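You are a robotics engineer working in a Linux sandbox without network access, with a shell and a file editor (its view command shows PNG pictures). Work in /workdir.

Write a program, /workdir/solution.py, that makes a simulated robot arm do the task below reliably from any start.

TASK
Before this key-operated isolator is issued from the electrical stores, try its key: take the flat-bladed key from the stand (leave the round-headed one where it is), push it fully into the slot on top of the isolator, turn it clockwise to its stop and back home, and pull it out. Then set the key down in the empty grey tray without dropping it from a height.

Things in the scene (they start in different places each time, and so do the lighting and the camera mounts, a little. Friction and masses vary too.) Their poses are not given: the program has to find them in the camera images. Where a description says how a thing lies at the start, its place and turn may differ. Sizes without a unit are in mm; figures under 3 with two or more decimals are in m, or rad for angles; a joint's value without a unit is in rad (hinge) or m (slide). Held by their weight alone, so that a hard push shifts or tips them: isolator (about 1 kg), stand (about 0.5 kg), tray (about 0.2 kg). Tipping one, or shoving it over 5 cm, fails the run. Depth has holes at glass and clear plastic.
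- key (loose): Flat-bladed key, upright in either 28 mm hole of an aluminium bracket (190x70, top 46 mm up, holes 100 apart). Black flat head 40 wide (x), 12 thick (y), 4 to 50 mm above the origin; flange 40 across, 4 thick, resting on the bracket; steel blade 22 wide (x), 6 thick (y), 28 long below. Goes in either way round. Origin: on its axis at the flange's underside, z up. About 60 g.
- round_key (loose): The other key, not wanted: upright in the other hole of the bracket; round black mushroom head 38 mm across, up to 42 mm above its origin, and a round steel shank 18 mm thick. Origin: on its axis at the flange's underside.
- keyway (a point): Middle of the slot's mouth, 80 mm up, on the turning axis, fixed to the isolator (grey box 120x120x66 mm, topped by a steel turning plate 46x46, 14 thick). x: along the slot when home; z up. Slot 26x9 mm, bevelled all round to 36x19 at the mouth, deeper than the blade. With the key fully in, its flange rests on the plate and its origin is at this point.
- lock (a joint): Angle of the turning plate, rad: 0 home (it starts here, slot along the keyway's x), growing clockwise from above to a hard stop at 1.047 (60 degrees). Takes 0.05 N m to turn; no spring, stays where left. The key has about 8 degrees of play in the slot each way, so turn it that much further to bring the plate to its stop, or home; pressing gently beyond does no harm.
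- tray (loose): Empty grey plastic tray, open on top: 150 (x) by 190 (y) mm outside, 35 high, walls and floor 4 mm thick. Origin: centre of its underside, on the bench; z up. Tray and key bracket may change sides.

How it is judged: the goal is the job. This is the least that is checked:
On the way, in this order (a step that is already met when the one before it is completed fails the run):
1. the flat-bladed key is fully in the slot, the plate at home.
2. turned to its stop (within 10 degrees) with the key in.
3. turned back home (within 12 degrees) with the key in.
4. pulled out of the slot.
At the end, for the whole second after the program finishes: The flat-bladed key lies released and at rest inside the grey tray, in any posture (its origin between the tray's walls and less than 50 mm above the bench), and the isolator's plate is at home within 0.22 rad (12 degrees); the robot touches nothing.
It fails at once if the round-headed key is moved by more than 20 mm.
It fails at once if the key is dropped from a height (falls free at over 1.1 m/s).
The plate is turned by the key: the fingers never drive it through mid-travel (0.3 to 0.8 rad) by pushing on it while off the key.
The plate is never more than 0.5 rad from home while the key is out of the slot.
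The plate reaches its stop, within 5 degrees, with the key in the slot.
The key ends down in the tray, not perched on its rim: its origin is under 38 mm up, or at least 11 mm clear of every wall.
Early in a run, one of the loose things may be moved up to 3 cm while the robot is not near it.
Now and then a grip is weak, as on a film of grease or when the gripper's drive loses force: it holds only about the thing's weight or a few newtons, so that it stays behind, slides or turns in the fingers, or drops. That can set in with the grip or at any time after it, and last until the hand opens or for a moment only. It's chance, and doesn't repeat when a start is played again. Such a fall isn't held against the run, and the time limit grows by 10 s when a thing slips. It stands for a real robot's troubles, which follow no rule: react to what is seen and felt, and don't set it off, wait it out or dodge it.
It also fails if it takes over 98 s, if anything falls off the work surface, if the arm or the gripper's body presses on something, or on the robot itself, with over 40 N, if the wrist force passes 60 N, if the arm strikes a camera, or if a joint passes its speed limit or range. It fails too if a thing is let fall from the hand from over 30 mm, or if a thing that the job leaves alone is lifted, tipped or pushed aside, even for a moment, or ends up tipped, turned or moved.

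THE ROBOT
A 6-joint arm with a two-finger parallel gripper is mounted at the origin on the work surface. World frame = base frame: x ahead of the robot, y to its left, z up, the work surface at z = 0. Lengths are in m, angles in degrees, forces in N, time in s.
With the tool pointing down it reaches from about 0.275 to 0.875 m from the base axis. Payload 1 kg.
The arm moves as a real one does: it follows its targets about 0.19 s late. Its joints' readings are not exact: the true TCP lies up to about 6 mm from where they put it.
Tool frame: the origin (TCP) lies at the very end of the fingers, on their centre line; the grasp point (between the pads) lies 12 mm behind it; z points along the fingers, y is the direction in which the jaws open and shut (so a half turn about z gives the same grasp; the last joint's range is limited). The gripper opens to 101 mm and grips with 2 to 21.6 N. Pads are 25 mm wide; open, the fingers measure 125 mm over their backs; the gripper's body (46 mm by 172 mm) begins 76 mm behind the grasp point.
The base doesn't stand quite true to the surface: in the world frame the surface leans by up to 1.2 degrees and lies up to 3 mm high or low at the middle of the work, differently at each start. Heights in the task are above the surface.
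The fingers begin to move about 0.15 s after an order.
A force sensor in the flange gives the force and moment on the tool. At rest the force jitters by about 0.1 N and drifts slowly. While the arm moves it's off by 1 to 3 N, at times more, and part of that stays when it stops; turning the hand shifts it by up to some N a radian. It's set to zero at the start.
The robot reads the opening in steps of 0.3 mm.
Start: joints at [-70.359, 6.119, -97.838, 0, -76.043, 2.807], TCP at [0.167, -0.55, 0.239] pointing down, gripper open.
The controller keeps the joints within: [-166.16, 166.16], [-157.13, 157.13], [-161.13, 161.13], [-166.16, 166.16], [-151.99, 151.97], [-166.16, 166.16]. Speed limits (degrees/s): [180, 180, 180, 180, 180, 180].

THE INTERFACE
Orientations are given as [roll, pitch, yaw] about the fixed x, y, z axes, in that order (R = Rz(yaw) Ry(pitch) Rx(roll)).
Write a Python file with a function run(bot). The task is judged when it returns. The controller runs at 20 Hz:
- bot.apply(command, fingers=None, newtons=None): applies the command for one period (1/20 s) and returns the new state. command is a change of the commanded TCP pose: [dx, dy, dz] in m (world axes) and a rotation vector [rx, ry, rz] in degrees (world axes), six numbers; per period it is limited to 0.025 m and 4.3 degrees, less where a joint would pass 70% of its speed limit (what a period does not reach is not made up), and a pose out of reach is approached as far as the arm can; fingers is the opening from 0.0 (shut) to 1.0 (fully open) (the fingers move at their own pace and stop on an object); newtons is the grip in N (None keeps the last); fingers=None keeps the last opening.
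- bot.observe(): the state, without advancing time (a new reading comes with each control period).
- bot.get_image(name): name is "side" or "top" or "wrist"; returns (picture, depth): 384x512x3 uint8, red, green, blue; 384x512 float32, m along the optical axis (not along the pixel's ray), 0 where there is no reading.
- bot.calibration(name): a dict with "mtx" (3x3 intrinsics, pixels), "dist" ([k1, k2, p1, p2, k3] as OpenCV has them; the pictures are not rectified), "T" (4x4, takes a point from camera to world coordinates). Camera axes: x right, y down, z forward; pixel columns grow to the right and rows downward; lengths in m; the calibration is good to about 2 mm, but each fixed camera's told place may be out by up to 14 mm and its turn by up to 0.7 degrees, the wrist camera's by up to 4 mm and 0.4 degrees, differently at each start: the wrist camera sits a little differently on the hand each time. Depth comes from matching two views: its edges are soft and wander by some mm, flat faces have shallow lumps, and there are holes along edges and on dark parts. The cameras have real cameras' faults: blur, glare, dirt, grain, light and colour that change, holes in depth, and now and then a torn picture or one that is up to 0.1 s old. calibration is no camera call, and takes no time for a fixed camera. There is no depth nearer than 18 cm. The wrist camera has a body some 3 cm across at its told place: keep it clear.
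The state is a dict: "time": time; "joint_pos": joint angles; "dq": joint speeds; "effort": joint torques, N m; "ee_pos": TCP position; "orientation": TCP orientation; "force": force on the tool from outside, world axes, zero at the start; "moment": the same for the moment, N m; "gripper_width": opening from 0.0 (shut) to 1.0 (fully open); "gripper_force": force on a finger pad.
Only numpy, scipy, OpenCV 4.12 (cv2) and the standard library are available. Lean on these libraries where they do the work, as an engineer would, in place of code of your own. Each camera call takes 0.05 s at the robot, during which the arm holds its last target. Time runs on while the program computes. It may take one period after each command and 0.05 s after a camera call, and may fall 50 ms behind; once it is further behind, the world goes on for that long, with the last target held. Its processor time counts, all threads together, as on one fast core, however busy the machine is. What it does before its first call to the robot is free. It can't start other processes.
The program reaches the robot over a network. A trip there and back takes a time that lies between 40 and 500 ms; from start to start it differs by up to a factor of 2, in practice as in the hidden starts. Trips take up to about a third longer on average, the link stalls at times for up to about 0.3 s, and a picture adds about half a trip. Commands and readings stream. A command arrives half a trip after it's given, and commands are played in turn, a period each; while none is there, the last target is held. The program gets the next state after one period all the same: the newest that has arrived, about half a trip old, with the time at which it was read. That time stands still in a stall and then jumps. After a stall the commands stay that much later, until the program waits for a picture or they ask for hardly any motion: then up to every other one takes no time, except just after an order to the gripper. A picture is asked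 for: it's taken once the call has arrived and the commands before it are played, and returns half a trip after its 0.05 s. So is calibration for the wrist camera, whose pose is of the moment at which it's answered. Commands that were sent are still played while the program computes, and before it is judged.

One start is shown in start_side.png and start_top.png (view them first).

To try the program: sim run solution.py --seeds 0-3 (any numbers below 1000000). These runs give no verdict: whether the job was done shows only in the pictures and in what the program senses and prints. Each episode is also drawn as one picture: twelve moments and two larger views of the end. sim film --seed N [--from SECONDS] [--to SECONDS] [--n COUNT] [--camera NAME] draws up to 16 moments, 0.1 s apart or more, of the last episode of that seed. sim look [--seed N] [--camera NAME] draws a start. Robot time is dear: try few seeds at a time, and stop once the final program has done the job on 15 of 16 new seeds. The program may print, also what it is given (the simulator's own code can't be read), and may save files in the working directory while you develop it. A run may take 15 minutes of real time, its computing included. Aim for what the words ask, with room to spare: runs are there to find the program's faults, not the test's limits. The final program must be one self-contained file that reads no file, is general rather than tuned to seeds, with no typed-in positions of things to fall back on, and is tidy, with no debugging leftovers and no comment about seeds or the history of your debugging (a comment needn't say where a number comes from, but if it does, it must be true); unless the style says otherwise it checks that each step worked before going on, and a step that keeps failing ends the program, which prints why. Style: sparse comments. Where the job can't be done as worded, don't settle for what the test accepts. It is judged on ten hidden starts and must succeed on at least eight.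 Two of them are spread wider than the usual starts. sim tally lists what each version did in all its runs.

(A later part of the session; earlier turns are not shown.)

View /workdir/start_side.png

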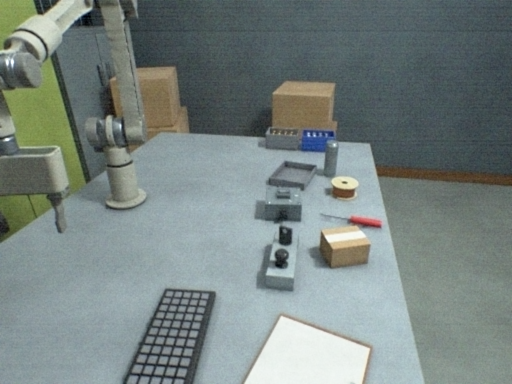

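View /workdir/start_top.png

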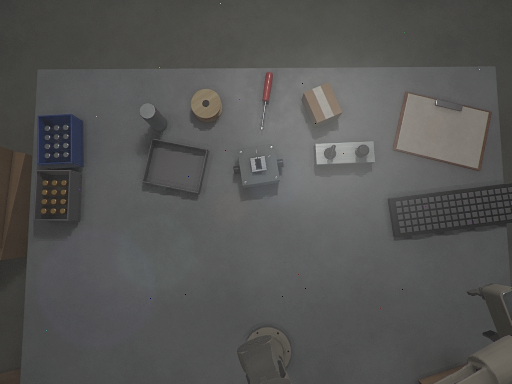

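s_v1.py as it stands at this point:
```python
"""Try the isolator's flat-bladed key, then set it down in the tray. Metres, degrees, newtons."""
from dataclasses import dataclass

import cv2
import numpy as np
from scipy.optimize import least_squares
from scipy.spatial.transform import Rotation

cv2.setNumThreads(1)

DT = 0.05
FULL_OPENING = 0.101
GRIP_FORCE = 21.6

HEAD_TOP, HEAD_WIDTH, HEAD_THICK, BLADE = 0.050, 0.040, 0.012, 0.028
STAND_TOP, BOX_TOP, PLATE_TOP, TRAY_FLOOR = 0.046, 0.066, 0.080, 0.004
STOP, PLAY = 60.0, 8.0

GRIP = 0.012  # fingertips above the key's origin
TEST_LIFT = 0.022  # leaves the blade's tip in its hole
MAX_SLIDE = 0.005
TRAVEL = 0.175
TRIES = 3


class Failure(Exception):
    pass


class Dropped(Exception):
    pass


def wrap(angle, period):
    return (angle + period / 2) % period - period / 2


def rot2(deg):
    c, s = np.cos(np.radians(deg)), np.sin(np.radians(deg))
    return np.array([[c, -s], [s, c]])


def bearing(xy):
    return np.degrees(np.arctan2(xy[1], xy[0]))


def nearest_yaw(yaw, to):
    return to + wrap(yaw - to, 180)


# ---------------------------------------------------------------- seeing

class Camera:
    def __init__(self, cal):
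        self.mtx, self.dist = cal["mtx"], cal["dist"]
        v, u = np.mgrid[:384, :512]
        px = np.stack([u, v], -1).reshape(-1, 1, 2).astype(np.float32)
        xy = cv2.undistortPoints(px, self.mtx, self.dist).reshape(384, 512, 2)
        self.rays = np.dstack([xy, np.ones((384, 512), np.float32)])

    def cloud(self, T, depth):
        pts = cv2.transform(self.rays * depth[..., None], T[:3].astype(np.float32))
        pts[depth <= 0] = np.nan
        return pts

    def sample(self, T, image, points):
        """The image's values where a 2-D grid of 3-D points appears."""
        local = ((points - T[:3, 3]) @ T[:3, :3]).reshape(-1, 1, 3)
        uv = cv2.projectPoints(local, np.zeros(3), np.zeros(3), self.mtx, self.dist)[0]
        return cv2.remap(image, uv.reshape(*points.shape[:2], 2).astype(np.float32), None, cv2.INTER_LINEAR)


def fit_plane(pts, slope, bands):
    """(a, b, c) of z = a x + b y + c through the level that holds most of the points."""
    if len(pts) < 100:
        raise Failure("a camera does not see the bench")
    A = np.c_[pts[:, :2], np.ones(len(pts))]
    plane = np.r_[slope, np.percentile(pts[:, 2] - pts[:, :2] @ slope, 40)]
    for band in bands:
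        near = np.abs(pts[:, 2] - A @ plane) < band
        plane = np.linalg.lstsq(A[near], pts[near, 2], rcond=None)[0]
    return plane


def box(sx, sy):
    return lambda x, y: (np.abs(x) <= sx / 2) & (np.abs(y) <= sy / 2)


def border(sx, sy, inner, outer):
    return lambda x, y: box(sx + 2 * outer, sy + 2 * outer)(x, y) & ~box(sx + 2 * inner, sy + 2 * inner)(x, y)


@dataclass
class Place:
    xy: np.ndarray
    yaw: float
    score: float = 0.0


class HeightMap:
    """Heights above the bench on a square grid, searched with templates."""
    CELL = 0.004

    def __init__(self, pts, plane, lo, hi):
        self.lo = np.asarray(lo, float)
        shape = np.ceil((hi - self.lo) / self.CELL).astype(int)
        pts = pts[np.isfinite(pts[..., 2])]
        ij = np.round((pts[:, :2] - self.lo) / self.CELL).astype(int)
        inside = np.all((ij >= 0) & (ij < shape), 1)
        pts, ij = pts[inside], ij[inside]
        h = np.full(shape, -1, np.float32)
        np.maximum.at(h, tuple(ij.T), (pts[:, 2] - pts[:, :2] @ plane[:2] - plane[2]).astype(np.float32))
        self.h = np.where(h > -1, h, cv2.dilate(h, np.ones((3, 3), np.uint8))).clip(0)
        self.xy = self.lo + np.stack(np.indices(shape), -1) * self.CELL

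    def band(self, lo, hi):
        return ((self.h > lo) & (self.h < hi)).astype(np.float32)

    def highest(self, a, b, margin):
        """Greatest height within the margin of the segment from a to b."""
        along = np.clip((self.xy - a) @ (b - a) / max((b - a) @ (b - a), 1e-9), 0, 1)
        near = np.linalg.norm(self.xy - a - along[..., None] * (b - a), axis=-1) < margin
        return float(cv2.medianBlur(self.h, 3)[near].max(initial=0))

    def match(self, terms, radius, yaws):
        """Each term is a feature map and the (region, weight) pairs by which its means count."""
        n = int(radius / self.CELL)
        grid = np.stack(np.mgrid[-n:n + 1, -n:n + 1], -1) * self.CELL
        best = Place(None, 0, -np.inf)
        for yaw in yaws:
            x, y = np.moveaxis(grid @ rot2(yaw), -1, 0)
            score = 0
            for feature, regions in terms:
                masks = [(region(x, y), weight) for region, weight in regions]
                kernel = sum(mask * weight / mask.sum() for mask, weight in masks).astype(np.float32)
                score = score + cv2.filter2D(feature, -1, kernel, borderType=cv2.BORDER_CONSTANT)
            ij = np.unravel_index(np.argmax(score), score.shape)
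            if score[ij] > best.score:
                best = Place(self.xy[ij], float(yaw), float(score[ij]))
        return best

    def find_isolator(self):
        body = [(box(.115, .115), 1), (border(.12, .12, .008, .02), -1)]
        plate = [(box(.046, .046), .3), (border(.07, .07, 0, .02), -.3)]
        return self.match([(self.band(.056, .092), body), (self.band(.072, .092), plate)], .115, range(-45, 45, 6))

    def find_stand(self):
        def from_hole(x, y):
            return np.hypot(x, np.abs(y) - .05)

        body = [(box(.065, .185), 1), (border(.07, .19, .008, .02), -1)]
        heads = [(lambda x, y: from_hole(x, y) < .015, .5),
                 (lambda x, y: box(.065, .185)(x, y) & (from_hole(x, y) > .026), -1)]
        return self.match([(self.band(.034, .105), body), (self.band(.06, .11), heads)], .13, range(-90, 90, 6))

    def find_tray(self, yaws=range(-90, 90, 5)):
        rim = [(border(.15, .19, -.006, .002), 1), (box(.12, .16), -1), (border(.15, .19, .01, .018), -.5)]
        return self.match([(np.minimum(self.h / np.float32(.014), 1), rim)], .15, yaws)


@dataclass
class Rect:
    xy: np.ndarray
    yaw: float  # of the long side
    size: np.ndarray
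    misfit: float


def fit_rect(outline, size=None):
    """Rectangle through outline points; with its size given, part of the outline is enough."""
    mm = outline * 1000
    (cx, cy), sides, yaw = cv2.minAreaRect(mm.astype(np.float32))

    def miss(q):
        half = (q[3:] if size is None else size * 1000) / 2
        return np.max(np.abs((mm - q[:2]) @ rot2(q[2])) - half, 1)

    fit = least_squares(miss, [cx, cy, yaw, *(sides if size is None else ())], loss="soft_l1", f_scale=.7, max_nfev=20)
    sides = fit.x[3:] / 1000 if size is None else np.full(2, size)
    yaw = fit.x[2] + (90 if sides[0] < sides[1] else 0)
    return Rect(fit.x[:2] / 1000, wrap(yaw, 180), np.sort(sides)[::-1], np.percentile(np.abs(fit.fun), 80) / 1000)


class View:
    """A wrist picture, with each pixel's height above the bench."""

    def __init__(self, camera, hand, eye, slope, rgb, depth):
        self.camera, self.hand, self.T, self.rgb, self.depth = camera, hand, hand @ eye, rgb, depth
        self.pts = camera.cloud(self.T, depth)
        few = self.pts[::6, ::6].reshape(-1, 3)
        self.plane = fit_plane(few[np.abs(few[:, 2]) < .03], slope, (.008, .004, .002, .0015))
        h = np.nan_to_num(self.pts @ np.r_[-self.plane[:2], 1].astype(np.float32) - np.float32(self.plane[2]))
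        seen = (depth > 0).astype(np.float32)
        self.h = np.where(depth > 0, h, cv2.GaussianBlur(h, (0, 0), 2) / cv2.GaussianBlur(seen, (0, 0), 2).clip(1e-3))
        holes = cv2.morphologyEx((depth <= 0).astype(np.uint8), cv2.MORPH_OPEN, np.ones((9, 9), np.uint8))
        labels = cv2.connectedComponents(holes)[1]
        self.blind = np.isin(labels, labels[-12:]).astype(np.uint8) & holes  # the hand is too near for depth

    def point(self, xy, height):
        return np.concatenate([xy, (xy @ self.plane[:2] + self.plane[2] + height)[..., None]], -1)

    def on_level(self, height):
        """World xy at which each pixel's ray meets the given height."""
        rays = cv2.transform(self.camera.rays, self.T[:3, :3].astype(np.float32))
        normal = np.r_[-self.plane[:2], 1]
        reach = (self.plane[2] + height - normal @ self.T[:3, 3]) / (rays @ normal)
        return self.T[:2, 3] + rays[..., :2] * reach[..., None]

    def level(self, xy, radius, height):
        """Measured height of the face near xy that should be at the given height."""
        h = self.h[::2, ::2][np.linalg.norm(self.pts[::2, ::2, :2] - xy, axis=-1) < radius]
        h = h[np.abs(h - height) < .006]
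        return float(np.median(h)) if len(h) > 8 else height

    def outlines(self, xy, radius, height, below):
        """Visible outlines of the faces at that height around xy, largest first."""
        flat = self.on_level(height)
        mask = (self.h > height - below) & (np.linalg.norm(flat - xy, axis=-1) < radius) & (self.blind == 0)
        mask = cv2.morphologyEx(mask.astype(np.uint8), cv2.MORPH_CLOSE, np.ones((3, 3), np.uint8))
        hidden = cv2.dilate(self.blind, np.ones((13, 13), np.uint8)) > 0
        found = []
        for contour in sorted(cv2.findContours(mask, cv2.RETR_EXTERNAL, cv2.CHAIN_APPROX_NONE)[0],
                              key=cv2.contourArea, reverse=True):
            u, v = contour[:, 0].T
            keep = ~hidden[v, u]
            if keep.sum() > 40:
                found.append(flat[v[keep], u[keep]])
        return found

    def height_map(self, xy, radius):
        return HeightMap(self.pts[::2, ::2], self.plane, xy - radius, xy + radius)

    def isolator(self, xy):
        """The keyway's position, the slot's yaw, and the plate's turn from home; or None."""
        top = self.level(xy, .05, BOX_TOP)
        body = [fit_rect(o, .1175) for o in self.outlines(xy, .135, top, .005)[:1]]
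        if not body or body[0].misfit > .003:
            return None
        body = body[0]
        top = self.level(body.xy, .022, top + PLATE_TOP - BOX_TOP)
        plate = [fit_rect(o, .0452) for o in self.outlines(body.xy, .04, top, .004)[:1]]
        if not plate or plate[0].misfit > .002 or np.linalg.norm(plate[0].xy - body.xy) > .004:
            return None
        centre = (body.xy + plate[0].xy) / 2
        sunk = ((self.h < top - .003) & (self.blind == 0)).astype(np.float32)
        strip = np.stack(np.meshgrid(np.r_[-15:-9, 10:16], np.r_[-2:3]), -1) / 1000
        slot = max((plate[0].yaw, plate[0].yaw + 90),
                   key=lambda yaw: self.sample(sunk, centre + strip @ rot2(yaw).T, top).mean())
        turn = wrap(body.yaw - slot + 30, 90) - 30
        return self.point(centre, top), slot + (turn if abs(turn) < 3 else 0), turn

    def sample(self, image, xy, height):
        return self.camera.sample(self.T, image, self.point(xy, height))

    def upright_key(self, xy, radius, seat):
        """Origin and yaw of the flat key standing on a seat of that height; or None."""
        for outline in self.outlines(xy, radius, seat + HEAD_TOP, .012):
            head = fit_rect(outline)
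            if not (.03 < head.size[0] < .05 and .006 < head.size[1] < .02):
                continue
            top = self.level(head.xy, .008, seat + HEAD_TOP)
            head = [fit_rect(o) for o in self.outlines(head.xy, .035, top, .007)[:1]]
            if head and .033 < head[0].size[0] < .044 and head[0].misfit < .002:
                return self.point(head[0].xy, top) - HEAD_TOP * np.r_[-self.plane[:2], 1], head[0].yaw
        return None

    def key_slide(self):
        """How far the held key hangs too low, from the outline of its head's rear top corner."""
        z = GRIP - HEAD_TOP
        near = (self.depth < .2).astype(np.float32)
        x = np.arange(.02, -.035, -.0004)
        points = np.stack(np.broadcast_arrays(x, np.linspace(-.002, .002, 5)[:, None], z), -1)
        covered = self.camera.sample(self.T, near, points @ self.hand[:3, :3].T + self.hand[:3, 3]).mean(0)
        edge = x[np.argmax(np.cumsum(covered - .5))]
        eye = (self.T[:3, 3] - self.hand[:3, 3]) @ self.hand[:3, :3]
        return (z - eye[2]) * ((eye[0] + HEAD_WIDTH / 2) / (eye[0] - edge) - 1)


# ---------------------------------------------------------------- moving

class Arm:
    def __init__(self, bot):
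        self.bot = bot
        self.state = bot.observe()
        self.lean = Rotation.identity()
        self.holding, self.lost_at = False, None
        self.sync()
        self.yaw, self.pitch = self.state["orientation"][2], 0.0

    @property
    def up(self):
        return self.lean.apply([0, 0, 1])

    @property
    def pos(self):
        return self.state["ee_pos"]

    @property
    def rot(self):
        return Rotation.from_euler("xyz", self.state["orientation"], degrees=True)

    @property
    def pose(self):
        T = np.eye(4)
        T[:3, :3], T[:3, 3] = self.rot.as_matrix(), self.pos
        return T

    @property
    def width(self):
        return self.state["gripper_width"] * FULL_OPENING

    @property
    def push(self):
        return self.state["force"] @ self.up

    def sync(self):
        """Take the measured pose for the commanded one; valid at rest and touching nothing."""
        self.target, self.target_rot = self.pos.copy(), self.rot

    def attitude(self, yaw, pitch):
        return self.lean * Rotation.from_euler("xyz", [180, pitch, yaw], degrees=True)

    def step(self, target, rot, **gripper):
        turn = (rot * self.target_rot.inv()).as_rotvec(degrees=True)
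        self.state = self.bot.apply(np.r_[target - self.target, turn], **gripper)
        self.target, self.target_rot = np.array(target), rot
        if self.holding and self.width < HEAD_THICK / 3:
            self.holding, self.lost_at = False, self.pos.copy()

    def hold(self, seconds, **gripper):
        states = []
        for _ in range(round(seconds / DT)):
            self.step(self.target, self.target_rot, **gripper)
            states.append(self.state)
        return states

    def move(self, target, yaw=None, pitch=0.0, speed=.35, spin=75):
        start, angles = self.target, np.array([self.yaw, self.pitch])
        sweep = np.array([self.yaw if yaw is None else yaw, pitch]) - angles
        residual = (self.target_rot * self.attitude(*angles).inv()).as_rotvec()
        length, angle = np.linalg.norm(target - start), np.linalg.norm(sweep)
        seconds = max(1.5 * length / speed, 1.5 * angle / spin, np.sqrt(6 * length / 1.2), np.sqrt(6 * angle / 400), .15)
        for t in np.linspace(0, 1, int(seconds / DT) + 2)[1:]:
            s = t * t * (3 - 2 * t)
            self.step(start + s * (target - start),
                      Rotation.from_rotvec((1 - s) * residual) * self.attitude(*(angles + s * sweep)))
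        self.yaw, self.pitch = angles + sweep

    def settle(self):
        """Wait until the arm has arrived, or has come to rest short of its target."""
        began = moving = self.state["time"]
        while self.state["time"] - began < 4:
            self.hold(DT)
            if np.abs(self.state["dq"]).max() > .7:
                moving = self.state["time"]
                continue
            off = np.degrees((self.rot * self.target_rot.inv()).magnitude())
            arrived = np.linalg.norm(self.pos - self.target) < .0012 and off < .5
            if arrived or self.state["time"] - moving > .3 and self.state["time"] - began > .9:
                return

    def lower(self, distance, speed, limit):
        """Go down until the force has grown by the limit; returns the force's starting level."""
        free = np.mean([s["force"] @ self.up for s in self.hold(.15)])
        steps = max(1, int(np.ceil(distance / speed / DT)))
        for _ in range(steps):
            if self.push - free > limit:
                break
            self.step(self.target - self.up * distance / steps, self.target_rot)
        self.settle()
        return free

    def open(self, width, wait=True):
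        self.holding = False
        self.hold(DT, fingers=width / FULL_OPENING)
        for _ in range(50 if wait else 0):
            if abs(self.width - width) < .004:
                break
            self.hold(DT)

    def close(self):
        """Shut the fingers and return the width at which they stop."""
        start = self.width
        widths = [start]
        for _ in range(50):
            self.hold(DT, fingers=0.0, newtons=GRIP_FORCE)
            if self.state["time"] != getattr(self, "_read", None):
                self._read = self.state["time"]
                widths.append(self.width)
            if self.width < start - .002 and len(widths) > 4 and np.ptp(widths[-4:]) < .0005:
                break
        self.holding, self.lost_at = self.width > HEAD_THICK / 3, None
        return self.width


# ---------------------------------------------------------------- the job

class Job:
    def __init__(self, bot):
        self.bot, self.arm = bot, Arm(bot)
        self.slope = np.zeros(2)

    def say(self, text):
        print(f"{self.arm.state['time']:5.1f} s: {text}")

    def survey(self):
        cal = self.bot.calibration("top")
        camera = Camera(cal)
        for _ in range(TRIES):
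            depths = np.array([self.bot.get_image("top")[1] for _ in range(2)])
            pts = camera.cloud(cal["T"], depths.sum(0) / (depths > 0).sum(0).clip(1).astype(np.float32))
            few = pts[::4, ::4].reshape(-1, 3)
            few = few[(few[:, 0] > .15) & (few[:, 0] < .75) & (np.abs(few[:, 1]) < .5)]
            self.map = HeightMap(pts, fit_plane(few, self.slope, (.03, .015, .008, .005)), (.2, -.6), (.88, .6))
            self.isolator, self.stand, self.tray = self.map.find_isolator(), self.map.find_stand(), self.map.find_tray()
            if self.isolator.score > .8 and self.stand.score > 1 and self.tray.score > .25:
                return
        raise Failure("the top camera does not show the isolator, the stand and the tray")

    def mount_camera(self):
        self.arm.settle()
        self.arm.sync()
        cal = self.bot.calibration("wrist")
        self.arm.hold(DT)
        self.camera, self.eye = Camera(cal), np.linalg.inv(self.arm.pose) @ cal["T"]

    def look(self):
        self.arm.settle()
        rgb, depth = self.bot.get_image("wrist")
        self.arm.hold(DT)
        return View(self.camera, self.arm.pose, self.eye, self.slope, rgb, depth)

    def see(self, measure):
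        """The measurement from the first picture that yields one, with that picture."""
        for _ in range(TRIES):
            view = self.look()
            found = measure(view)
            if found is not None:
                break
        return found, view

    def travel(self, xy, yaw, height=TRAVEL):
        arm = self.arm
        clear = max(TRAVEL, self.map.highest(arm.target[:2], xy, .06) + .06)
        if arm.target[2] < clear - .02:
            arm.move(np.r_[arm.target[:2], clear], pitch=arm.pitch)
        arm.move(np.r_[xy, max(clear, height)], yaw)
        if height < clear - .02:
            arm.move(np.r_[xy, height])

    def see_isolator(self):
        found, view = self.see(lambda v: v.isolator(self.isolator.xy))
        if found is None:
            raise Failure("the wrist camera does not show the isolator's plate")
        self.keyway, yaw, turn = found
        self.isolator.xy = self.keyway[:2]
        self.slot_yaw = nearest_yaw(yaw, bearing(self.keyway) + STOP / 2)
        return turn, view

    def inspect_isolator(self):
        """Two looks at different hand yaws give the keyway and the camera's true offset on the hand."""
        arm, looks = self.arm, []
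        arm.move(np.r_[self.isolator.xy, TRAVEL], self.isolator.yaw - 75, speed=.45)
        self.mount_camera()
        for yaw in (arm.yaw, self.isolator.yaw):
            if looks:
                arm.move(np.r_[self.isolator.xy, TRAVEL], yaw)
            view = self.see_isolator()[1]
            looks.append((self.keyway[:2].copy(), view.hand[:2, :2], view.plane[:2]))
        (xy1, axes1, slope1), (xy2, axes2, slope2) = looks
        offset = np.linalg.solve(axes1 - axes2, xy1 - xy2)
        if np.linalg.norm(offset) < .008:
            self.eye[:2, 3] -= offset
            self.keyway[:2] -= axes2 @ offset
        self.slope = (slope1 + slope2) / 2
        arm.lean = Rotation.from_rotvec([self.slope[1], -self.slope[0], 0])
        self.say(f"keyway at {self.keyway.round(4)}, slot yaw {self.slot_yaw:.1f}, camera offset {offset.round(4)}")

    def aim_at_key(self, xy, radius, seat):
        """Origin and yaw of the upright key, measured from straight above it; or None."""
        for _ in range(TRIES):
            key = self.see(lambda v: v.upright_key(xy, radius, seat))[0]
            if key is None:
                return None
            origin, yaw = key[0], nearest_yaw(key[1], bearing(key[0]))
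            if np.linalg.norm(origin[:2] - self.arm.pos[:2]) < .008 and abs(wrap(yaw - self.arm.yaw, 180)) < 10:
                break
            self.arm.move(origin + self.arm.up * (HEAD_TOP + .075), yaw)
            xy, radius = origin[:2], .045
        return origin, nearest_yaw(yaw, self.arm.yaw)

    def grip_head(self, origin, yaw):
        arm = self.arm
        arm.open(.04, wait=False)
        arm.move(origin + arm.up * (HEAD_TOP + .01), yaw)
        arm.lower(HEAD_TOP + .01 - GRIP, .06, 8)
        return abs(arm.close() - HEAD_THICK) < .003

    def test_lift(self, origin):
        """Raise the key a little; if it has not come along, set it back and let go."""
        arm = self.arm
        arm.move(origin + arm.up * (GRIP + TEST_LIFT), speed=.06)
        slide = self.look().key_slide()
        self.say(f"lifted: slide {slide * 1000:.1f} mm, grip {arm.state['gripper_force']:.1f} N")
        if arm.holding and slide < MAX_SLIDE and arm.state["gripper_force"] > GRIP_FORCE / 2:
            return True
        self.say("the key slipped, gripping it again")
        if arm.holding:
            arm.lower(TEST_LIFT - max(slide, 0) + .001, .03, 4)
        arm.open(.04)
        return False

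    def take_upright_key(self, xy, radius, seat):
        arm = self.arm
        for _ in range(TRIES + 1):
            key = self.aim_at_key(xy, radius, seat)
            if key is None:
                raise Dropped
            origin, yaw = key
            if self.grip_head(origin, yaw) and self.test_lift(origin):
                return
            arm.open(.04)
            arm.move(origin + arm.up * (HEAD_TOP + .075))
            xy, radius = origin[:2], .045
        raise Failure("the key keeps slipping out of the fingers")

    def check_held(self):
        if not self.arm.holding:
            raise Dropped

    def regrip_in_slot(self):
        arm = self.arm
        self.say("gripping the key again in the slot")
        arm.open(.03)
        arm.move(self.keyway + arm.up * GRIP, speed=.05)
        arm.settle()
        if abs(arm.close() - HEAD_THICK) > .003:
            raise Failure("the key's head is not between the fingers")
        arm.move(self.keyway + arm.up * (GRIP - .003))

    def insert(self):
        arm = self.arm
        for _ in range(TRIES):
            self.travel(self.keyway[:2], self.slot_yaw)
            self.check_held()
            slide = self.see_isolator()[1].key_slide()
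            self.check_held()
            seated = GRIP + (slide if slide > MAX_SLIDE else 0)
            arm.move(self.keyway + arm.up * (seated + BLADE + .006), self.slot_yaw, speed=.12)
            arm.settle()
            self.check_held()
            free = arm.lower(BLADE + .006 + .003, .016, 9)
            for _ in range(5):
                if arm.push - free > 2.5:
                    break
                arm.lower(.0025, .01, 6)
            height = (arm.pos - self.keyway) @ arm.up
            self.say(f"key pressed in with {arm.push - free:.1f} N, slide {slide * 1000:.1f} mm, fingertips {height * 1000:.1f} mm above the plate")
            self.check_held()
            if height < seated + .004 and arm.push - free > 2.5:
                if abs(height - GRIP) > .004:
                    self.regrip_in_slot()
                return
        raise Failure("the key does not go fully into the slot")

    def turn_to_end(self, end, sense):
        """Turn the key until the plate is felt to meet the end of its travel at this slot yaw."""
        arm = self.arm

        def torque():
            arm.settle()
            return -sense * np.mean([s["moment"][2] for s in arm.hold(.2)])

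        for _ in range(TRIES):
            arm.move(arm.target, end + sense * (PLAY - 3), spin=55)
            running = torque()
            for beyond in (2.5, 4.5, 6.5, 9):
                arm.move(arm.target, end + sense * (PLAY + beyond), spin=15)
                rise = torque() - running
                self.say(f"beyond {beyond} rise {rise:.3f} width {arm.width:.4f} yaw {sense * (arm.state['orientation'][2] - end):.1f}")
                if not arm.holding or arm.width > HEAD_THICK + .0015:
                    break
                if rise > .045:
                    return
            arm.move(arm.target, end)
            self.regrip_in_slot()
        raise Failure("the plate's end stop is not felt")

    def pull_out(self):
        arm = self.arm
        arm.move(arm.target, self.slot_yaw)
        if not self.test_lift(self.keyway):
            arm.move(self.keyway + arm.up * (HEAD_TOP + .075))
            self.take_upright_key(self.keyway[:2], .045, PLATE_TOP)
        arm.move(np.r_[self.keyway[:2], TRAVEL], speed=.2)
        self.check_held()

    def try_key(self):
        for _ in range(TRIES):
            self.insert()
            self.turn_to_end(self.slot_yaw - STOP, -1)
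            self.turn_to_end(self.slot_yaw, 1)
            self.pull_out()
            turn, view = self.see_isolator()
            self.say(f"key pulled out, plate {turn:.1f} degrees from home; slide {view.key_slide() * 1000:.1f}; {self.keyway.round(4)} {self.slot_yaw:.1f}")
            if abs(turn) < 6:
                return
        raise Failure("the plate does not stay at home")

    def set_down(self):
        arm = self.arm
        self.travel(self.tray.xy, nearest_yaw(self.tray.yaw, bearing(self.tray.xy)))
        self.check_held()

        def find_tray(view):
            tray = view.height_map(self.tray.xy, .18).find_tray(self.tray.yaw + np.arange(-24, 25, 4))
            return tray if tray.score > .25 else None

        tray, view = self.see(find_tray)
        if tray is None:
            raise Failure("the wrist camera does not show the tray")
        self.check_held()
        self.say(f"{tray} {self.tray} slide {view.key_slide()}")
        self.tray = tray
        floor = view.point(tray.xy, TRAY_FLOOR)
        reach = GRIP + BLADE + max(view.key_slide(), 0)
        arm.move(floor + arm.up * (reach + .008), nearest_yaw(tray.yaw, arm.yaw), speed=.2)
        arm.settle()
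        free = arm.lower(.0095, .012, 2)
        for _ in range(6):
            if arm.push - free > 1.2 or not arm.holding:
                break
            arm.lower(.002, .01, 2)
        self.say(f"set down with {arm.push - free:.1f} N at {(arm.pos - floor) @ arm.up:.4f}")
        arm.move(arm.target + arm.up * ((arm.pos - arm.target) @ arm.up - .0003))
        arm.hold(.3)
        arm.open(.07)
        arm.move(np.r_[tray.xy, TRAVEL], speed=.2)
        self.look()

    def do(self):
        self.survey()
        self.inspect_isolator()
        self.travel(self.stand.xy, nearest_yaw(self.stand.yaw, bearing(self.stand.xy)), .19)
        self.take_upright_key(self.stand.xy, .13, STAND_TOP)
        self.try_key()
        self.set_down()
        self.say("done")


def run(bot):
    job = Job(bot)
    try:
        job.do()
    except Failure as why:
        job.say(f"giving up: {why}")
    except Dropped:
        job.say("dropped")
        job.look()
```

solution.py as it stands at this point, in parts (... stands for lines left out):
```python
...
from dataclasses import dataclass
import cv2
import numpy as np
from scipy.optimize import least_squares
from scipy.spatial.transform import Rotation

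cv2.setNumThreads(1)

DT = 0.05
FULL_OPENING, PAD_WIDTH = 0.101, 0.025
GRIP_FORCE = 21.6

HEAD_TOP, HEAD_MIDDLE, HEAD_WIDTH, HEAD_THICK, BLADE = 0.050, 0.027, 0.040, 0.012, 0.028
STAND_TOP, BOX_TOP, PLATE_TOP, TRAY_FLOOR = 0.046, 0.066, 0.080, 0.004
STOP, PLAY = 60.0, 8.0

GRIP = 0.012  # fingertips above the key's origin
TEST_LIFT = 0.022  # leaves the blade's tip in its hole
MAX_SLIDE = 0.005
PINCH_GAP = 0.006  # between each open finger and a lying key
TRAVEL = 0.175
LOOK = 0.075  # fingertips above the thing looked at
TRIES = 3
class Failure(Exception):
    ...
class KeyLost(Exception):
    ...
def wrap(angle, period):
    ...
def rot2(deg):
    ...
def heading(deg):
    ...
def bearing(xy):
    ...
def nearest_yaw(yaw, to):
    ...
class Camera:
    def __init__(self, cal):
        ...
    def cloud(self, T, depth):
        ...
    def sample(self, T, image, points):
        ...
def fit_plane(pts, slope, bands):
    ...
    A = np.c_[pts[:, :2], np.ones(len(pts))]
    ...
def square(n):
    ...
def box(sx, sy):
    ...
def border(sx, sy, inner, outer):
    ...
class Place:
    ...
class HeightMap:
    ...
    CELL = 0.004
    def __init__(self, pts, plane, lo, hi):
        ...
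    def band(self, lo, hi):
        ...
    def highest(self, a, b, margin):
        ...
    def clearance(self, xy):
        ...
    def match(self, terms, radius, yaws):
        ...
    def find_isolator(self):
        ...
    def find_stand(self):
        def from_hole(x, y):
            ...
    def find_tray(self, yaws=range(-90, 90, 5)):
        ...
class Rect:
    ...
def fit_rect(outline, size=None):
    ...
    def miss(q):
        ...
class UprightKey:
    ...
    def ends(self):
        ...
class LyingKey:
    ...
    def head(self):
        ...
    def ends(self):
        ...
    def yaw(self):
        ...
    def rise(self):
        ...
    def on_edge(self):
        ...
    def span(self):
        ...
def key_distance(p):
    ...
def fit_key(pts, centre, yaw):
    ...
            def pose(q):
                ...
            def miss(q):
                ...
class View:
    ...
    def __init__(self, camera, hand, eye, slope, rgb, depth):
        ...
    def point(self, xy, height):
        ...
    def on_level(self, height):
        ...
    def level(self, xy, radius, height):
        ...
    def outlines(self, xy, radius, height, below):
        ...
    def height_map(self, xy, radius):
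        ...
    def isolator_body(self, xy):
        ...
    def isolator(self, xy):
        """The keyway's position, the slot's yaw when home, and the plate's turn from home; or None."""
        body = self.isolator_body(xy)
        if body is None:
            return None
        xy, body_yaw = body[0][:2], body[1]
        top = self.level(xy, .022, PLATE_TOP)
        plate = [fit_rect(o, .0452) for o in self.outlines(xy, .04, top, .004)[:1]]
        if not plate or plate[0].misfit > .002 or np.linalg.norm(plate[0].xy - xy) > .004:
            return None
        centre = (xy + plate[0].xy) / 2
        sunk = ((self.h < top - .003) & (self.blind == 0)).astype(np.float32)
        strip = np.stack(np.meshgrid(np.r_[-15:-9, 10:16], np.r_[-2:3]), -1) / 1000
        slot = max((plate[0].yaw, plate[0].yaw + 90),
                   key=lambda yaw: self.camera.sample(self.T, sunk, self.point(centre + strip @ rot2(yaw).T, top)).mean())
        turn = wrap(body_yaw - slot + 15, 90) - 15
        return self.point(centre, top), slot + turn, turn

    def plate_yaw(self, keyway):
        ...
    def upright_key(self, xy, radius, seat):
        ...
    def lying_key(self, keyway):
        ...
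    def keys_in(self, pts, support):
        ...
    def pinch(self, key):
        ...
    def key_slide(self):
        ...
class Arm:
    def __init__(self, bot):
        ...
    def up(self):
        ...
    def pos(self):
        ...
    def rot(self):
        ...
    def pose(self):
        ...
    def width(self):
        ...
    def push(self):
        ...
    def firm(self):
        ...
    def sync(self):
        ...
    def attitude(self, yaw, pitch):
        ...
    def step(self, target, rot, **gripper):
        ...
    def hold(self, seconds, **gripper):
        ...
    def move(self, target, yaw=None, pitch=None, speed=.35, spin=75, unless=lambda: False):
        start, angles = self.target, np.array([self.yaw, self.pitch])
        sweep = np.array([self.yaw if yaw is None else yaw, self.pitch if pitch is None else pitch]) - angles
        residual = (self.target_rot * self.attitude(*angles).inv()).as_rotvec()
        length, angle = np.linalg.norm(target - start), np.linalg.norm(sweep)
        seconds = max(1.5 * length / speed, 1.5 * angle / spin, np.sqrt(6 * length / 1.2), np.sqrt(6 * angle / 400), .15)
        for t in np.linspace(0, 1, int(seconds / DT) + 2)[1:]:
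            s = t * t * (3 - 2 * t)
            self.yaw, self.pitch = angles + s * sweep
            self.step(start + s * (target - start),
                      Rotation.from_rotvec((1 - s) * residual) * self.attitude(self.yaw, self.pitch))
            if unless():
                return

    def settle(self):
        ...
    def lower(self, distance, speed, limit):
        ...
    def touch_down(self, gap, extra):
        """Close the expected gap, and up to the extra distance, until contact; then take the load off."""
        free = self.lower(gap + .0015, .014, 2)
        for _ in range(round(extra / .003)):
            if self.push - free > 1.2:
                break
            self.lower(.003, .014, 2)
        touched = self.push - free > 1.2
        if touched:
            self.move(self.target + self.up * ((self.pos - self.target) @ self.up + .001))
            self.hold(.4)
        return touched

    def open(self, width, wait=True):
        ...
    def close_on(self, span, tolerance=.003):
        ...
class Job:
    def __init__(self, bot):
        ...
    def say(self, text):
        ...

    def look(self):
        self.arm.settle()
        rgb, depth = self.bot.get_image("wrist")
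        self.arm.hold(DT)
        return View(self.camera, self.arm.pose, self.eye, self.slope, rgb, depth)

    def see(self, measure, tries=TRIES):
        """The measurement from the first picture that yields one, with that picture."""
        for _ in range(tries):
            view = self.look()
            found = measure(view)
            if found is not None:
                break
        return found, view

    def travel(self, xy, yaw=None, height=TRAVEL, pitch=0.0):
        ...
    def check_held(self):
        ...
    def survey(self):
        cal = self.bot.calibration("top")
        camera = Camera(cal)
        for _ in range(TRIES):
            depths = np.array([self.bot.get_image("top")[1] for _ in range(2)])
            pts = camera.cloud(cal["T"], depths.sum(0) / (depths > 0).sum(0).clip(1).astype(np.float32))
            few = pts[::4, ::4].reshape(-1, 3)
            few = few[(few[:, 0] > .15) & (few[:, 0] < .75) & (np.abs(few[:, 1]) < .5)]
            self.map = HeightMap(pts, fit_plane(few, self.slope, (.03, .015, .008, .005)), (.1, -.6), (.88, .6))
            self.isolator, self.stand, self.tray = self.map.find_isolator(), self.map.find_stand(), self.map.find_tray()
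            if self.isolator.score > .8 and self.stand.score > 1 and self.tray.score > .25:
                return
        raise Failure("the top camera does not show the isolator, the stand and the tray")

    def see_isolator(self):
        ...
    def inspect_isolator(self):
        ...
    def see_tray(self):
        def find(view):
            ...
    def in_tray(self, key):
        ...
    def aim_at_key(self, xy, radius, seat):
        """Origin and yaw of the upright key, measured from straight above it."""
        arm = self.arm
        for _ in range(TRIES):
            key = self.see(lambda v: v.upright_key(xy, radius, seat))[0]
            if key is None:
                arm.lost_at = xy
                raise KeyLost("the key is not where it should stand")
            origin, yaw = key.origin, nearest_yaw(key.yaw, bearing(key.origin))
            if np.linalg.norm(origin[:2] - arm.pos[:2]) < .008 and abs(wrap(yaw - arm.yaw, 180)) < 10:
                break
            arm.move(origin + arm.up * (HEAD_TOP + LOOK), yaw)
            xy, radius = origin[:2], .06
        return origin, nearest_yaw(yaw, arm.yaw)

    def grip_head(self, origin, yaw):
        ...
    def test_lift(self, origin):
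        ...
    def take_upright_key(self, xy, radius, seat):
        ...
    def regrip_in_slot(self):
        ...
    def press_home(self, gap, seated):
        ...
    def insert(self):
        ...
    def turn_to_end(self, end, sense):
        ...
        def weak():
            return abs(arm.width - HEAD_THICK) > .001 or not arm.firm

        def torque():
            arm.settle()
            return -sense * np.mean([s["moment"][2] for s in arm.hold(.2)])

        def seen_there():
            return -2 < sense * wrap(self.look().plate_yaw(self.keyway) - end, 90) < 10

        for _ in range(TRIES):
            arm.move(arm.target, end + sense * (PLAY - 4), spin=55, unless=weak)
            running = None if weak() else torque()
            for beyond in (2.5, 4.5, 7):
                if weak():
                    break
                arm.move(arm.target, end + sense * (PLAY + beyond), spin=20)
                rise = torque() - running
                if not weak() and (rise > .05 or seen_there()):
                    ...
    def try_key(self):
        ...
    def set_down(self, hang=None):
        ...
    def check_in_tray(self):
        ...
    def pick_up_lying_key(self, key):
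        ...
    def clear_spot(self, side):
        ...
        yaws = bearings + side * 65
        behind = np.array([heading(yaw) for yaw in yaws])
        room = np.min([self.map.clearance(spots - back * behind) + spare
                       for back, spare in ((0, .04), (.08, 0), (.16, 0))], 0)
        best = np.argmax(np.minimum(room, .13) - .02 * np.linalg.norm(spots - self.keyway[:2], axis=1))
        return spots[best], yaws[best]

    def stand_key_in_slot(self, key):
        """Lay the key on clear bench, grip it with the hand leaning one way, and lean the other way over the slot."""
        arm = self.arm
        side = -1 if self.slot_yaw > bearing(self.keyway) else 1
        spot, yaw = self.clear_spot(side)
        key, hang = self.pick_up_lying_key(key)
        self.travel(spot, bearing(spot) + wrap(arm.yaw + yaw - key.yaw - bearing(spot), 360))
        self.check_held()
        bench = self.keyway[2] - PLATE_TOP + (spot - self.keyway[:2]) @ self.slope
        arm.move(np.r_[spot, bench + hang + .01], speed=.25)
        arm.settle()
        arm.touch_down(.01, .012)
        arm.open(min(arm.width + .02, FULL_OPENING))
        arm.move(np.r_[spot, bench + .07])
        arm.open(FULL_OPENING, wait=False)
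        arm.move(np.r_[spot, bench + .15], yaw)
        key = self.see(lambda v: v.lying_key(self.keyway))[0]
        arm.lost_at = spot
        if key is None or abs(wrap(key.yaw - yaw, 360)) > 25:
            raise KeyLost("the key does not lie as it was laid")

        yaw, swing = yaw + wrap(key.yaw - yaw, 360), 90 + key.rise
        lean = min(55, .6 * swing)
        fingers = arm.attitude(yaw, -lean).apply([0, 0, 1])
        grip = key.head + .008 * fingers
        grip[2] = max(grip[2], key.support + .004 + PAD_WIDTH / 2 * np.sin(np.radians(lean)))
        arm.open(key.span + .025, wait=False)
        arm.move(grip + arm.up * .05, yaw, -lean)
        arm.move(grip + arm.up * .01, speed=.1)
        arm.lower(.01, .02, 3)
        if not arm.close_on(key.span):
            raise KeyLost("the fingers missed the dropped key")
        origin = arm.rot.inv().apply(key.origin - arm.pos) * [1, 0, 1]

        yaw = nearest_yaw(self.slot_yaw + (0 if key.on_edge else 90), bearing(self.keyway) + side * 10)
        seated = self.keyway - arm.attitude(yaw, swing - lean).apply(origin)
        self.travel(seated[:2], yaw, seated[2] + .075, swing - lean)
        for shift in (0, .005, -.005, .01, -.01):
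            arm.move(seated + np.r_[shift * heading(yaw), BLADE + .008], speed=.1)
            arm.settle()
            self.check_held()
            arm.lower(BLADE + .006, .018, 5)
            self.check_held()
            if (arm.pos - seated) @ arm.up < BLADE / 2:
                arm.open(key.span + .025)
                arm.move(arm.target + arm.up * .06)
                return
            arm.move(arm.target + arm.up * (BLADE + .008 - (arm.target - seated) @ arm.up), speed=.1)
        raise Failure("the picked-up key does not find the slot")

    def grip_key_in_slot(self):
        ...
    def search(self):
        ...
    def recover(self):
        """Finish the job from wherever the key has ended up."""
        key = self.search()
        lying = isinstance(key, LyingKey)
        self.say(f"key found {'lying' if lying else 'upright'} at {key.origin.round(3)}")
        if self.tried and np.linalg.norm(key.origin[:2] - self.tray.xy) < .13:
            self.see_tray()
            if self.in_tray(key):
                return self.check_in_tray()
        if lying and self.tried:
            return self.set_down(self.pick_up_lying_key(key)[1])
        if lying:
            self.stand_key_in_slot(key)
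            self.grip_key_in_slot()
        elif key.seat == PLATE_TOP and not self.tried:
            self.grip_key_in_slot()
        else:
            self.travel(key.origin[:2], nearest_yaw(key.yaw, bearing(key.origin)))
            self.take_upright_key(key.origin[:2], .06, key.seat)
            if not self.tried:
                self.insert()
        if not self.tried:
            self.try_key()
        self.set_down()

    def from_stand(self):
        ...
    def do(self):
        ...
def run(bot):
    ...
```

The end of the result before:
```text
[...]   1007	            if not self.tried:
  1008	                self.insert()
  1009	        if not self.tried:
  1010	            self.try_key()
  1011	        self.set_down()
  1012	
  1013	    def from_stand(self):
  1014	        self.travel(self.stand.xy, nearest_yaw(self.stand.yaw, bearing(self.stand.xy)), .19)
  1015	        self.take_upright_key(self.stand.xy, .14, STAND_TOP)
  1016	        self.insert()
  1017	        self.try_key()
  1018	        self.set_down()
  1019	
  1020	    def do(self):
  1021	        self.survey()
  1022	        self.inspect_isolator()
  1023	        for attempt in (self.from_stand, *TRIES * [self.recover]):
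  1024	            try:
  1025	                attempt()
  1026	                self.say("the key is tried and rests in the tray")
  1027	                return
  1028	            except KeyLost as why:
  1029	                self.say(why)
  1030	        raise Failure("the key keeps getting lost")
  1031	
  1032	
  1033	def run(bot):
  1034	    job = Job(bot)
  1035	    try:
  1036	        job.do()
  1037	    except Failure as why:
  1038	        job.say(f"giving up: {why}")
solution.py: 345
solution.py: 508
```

```bash
cd /workdir; cat > edit.py <<'E'
s=open('solution.py').read()
def rep(a,b):
    global s
    assert s.count(a)==1,a
    s=s.replace(a,b)
rep('''        slot = max((plate[0].yaw, plate[0].yaw + 90),
                   key=lambda yaw: self.camera.sample(self.T, sunk, self.point(centre + strip @ rot2(yaw).T, top)).mean())
''','''
        def sunk_along(yaw):
            return self.camera.sample(self.T, sunk, self.point(centre + strip @ rot2(yaw).T, top)).mean()

        slot = max(plate[0].yaw, plate[0].yaw + 90, key=sunk_along)
''')
rep("max(1.5 * length / speed, 1.5 * angle / spin, np.sqrt(6 * length / 1.2), np.sqrt(6 * angle / 400), .15)","max(1.5 * length / speed, 1.5 * angle / spin,\n                      np.sqrt(6 * length / ACCELERATION), np.sqrt(6 * angle / SPIN_UP), .15)")
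rep("GRIP_FORCE = 21.6\n","GRIP_FORCE = 21.6\nACCELERATION, SPIN_UP = 1.2, 400\n")
rep("def see(self, measure, tries=TRIES):","def see(self, measure):")
rep("for _ in range(tries):","for _ in range(TRIES):")
rep('''        free = self.lower(gap + .0015, .014, 2)
        for _ in range(round(extra / .003)):
            if self.push - free > 1.2:
                break
            self.lower(.003, .014, 2)
        touched = self.push - free > 1.2
''','''        free = self.lower(gap + .0015, .014, 3)
        for _ in range(round(extra / .003)):
            if self.push - free > 1.5:
                break
            self.lower(.003, .014, 3)
        touched = self.push - free > 1.5
''')
rep('''    def stand_key_in_slot(self, key):
        """Lay the key on clear bench, grip it with the hand leaning one way, and lean the other way over the slot."""
        arm = self.arm
        side = -1 if self.slot_yaw > bearing(self.keyway) else 1
''','''    def lay_out(self, key, side):
        """Lay the key on clear bench, its blade pointing to one side of the arm; returns it and the hand's yaw."""
        arm = self.arm
''')
rep('''as it was laid")

        yaw, swing = yaw + wrap(key.yaw - yaw, 360), 90 + key.rise
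''','''as it was laid")
        return key, yaw + wrap(key.yaw - yaw, 360)

    def stand_key_in_slot(self, key):
        """Grip the lying key with the hand leaning one way, then lean the other way over the slot."""
        arm = self.arm
        side = -1 if self.slot_yaw > bearing(self.keyway) else 1
        key, yaw = self.lay_out(key, side)
        swing = 90 + key.rise
''')
rep("        if lying and self.tried:\n            return self.set_down","        if lying and self.tried:\n            return self.set_down") 
open('solution.py','w').write(s)
E
python3 edit.py; awk 'length>120{print FILENAME": "FNR}' solution.py; python3 -c "import solution"; sim run solution.py --seeds 100-105
```

```text
seed 100: ran (49.42 s, 0.4 s of it while the program computed)
  peaks (forces smoothed over 0.04 s; joint_speed as a share of its limit): {'wrist_N': 8.61, 'joint_speed': 0.38}
  printed:
     24.4 s: key pressed in with 7.8 N, fingertips 11.8 mm above the plate
     28.9 s: plate at its stop, torque up by 0.09 N m
     33.8 s: plate home, torque up by 0.10 N m
     37.5 s: key pulled out, plate -0.0 degrees from home
     47.9 s: the key is tried and rests in the tray
seed 101: ran (46.48 s, 0.41 s of it while the program computed)
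  peaks (forces smoothed over 0.04 s; joint_speed as a share of its limit): {'wrist_N': 8.46, 'joint_speed': 0.4}
  printed:
     22.7 s: key pressed in with 7.6 N, fingertips 11.7 mm above the plate
     27.2 s: plate at its stop, torque up by 0.10 N m
     32.1 s: plate home, torque up by 0.10 N m
     35.5 s: key pulled out, plate 0.0 degrees from home
     45.0 s: the key is tried and rests in the tray
seed 102: ran (56.03 s, 0.4 s of it while the program computed)
  peaks (forces smoothed over 0.04 s; joint_speed as a share of its limit): {'wrist_N': 9.36, 'joint_speed': 0.56}
  printed:
     15.5 s: weak grip (2.1 N, slid 20 mm), gripping again
     30.7 s: key pressed in with 6.7 N, fingertips 12.2 mm above the plate
     36.5 s: plate at its stop, torque up by -0.00 N m
     41.3 s: plate home, torque up by 0.12 N m
     44.9 s: key pulled out, plate -0.1 degrees from home
     54.6 s: the key is tried and rests in the tray
seed 103: ran (46.81 s, 0.4 s of it while the program computed)
  peaks (forces smoothed over 0.04 s; joint_speed as a share of its limit): {'wrist_N': 7.23, 'joint_speed': 0.4}
  printed:
     22.5 s: key pressed in with 6.3 N, fingertips 11.6 mm above the plate
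     27.1 s: plate at its stop, torque up by 0.06 N m
     31.9 s: plate home, torque up by 0.08 N m
     35.3 s: key pulled out, plate 0.4 degrees from home
     45.4 s: the key is tried and rests in the tray
seed 104: ran (49.66 s, 0.4 s of it while the program computed)
  peaks (forces smoothed over 0.04 s; joint_speed as a share of its limit): {'wrist_N': 8.96, 'joint_speed': 0.4}
  printed:
     24.8 s: key pressed in with 7.8 N, fingertips 11.9 mm above the plate
     29.4 s: plate at its stop, torque up by 0.06 N m
     34.2 s: plate home, torque up by 0.12 N m
     38.0 s: key pulled out, plate -0.1 degrees from home
     48.1 s: the key is tried and rests in the tray
seed 105: ran (48.36 s, 0.38 s of it while the program computed)
  peaks (forces smoothed over 0.04 s; joint_speed as a share of its limit): {'wrist_N': 9.1, 'joint_speed': 0.4}
  printed:
     23.5 s: key pressed in with 6.8 N, fingertips 11.5 mm above the plate
     28.0 s: plate at its stop, torque up by 0.07 N m
     32.8 s: plate home, torque up by 0.08 N m
     36.5 s: key pulled out, plate 0.1 degrees from home
     46.9 s: the key is tried and rests in the tray
seed 100 drawn, picture: /workdir/pics/film_41_100.png
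seed 101 drawn, picture: /workdir/pics/film_41_101.png
seed 102 drawn, picture: /workdir/pics/film_41_102.png
seed 103 drawn, picture: /workdir/pics/film_41_103.png
seed 104 drawn, picture: /workdir/pics/film_41_104.png
seed 105 drawn, picture: /workdir/pics/film_41_105.png
6 run
```

```bash
cd /workdir; sim film --seed 102 --from 33.5 --to 36.8 --n 6 --camera wrist
```

View /workdir/pics/film_41_102.png

```text
picture: /workdir/pics/part_3_102.png
```

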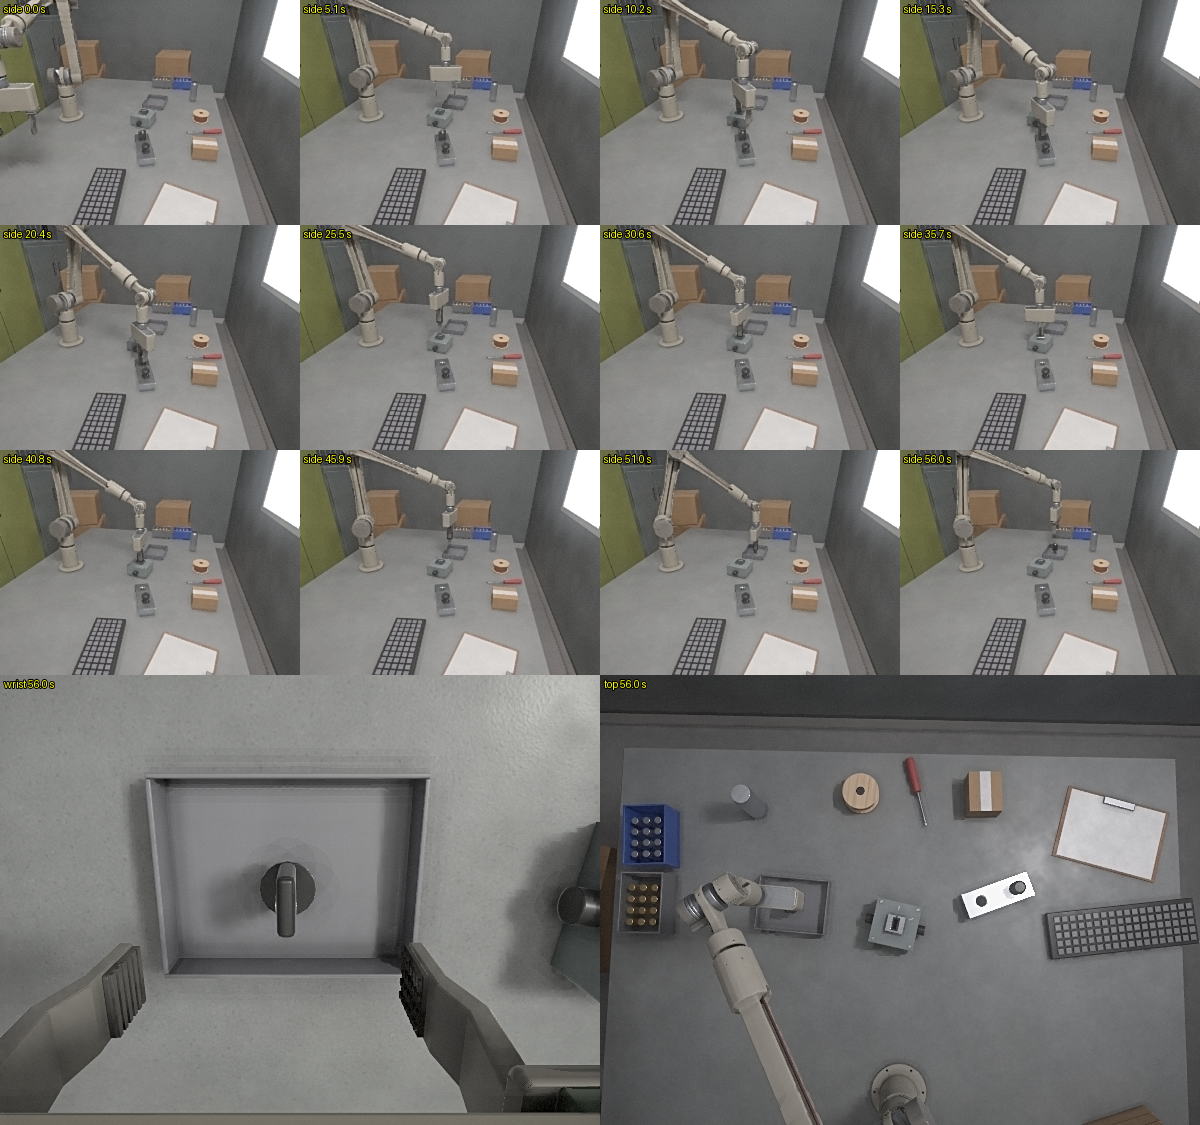

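View /workdir/pics/part_3_102.png

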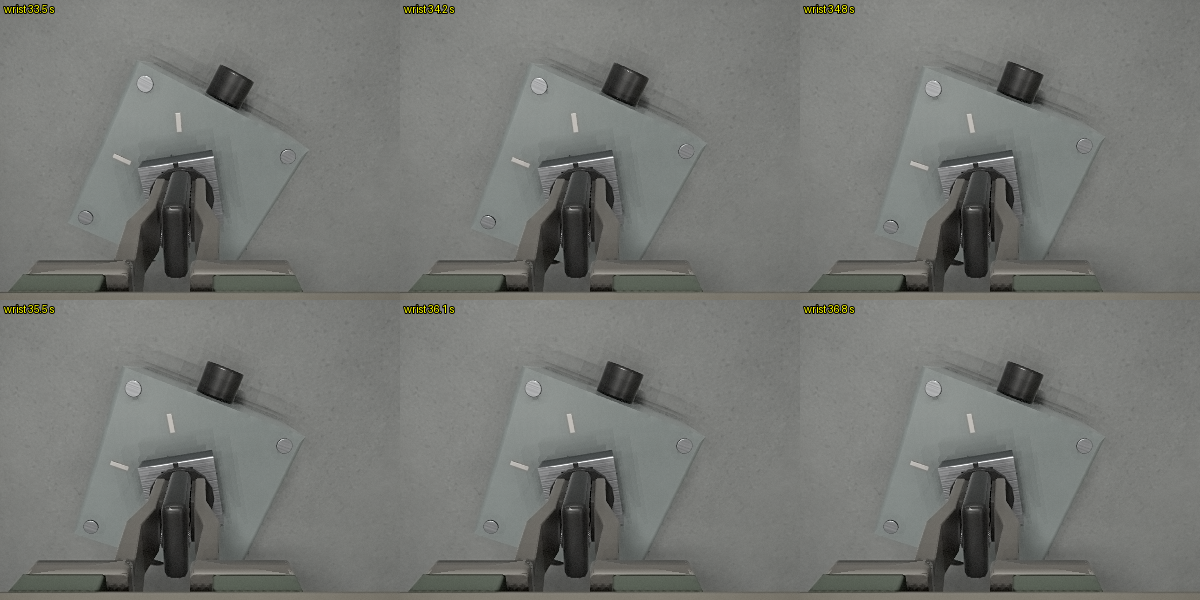

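```bash
cd /workdir; cat > edit.py <<'E'
s=open('solution.py').read()
def rep(a,b):
    global s
    assert s.count(a)==1,a
    s=s.replace(a,b)
rep('''        def seen_there():
            return -2 < sense * wrap(self.look().plate_yaw(self.keyway) - end, 90) < 10
''','''        def seen_past(least):
            """On a slippery bench the isolator turns along before much torque builds up."""
            return least < sense * wrap(self.look().plate_yaw(self.keyway) - end, 90) < 12
''')
rep("for beyond in (2.5, 4.5, 7):","for beyond, least in ((3, 1.5), (5.5, 1.5), (8, -2)):")
rep("(rise > .05 or seen_there())","(rise > .045 or seen_past(least))")
open('solution.py','w').write(s)
E
python3 edit.py; sim run solution.py --seeds 200-207
```

```text
seed 200: ran (47.82 s, 0.42 s of it while the program computed)
  peaks (forces smoothed over 0.04 s; joint_speed as a share of its limit): {'wrist_N': 9.82, 'joint_speed': 0.4}
  printed:
     23.6 s: key pressed in with 8.1 N, fingertips 15.2 mm above the plate
     28.1 s: plate at its stop, torque up by 0.12 N m
     33.0 s: plate home, torque up by 0.17 N m
     36.5 s: key pulled out, plate -0.8 degrees from home
     46.4 s: the key is tried and rests in the tray
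seed 201: ran (60.16 s, 0.43 s of it while the program computed)
  peaks (forces smoothed over 0.04 s; joint_speed as a share of its limit): {'wrist_N': 7.47, 'joint_speed': 0.39}
  printed:
     17.0 s: weak grip (8.6 N, slid -2 mm), gripping again
     34.8 s: key pressed in with 6.8 N, fingertips 12.1 mm above the plate
     39.4 s: plate at its stop, torque up by 0.10 N m
     44.3 s: plate home, torque up by 0.13 N m
     48.4 s: key pulled out, plate 0.5 degrees from home
     58.7 s: the key is tried and rests in the tray
seed 202: ran (48.25 s, 0.42 s of it while the program computed)
  peaks (forces smoothed over 0.04 s; joint_speed as a share of its limit): {'wrist_N': 8.74, 'joint_speed': 0.39}
  printed:
     22.8 s: key pressed in with 7.7 N, fingertips 12.0 mm above the plate
     28.8 s: plate at its stop, torque up by 0.03 N m
     33.6 s: plate home, torque up by 0.08 N m
     37.1 s: key pulled out, plate 0.2 degrees from home
     46.8 s: the key is tried and rests in the tray
seed 203: ran (58.66 s, 0.43 s of it while the program computed)
  peaks (forces smoothed over 0.04 s; joint_speed as a share of its limit): {'wrist_N': 8.78, 'joint_speed': 0.4}
  printed:
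     17.0 s: weak grip (2.8 N, slid 19 mm), gripping again
     33.7 s: key pressed in with 7.2 N, fingertips 11.8 mm above the plate
     38.2 s: plate at its stop, torque up by 0.09 N m
     43.2 s: plate home, torque up by 0.14 N m
     47.1 s: key pulled out, plate 0.1 degrees from home
     57.1 s: the key is tried and rests in the tray
seed 204: ran (48.14 s, 0.42 s of it while the program computed)
  peaks (forces smoothed over 0.04 s; joint_speed as a share of its limit): {'wrist_N': 9.27, 'joint_speed': 0.4}
  printed:
     23.4 s: key pressed in with 6.8 N, fingertips 11.5 mm above the plate
     28.0 s: plate at its stop, torque up by 0.07 N m
     33.0 s: plate home, torque up by 0.20 N m
     36.9 s: key pulled out, plate 1.0 degrees from home
     46.7 s: the key is tried and rests in the tray
seed 205: ran (49.06 s, 0.4 s of it while the program computed)
  peaks (forces smoothed over 0.04 s; joint_speed as a share of its limit): {'wrist_N': 7.99, 'joint_speed': 0.4}
  printed:
     23.8 s: key pressed in with 6.0 N, fingertips 11.5 mm above the plate
     28.4 s: plate at its stop, torque up by 0.08 N m
     33.1 s: plate home, torque up by 0.11 N m
     37.8 s: key pulled out, plate 0.1 degrees from home
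     47.6 s: the key is tried and rests in the tray
seed 206: ran (47.98 s, 0.38 s of it while the program computed)
  peaks (forces smoothed over 0.04 s; joint_speed as a share of its limit): {'wrist_N': 7.27, 'joint_speed': 0.39}
  printed:
     23.1 s: key pressed in with 7.0 N, fingertips 11.8 mm above the plate
     27.7 s: plate at its stop, torque up by 0.06 N m
     32.6 s: plate home, torque up by 0.18 N m
     36.3 s: key pulled out, plate -0.9 degrees from home
     46.5 s: the key is tried and rests in the tray
seed 207: ran (48.29 s, 0.39 s of it while the program computed)
  peaks (forces smoothed over 0.04 s; joint_speed as a share of its limit): {'wrist_N': 7.24, 'joint_speed': 0.4}
  printed:
     23.8 s: key pressed in with 7.2 N, fingertips 11.2 mm above the plate
     28.4 s: plate at its stop, torque up by 0.07 N m
     33.3 s: plate home, torque up by 0.10 N m
     36.9 s: key pulled out, plate 0.8 degrees from home
     46.8 s: the key is tried and rests in the tray
seed 200 drawn, picture: /workdir/pics/film_49_200.png
seed 201 drawn, picture: /workdir/pics/film_49_201.png
seed 202 drawn, picture: /workdir/pics/film_49_202.png
seed 203 drawn, picture: /workdir/pics/film_49_203.png
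seed 204 drawn, picture: /workdir/pics/film_49_204.png
seed 205 drawn, picture: /workdir/pics/film_49_205.png
seed 206 drawn, picture: /workdir/pics/film_49_206.png
seed 207 drawn, picture: /workdir/pics/film_49_207.png
8 run
```

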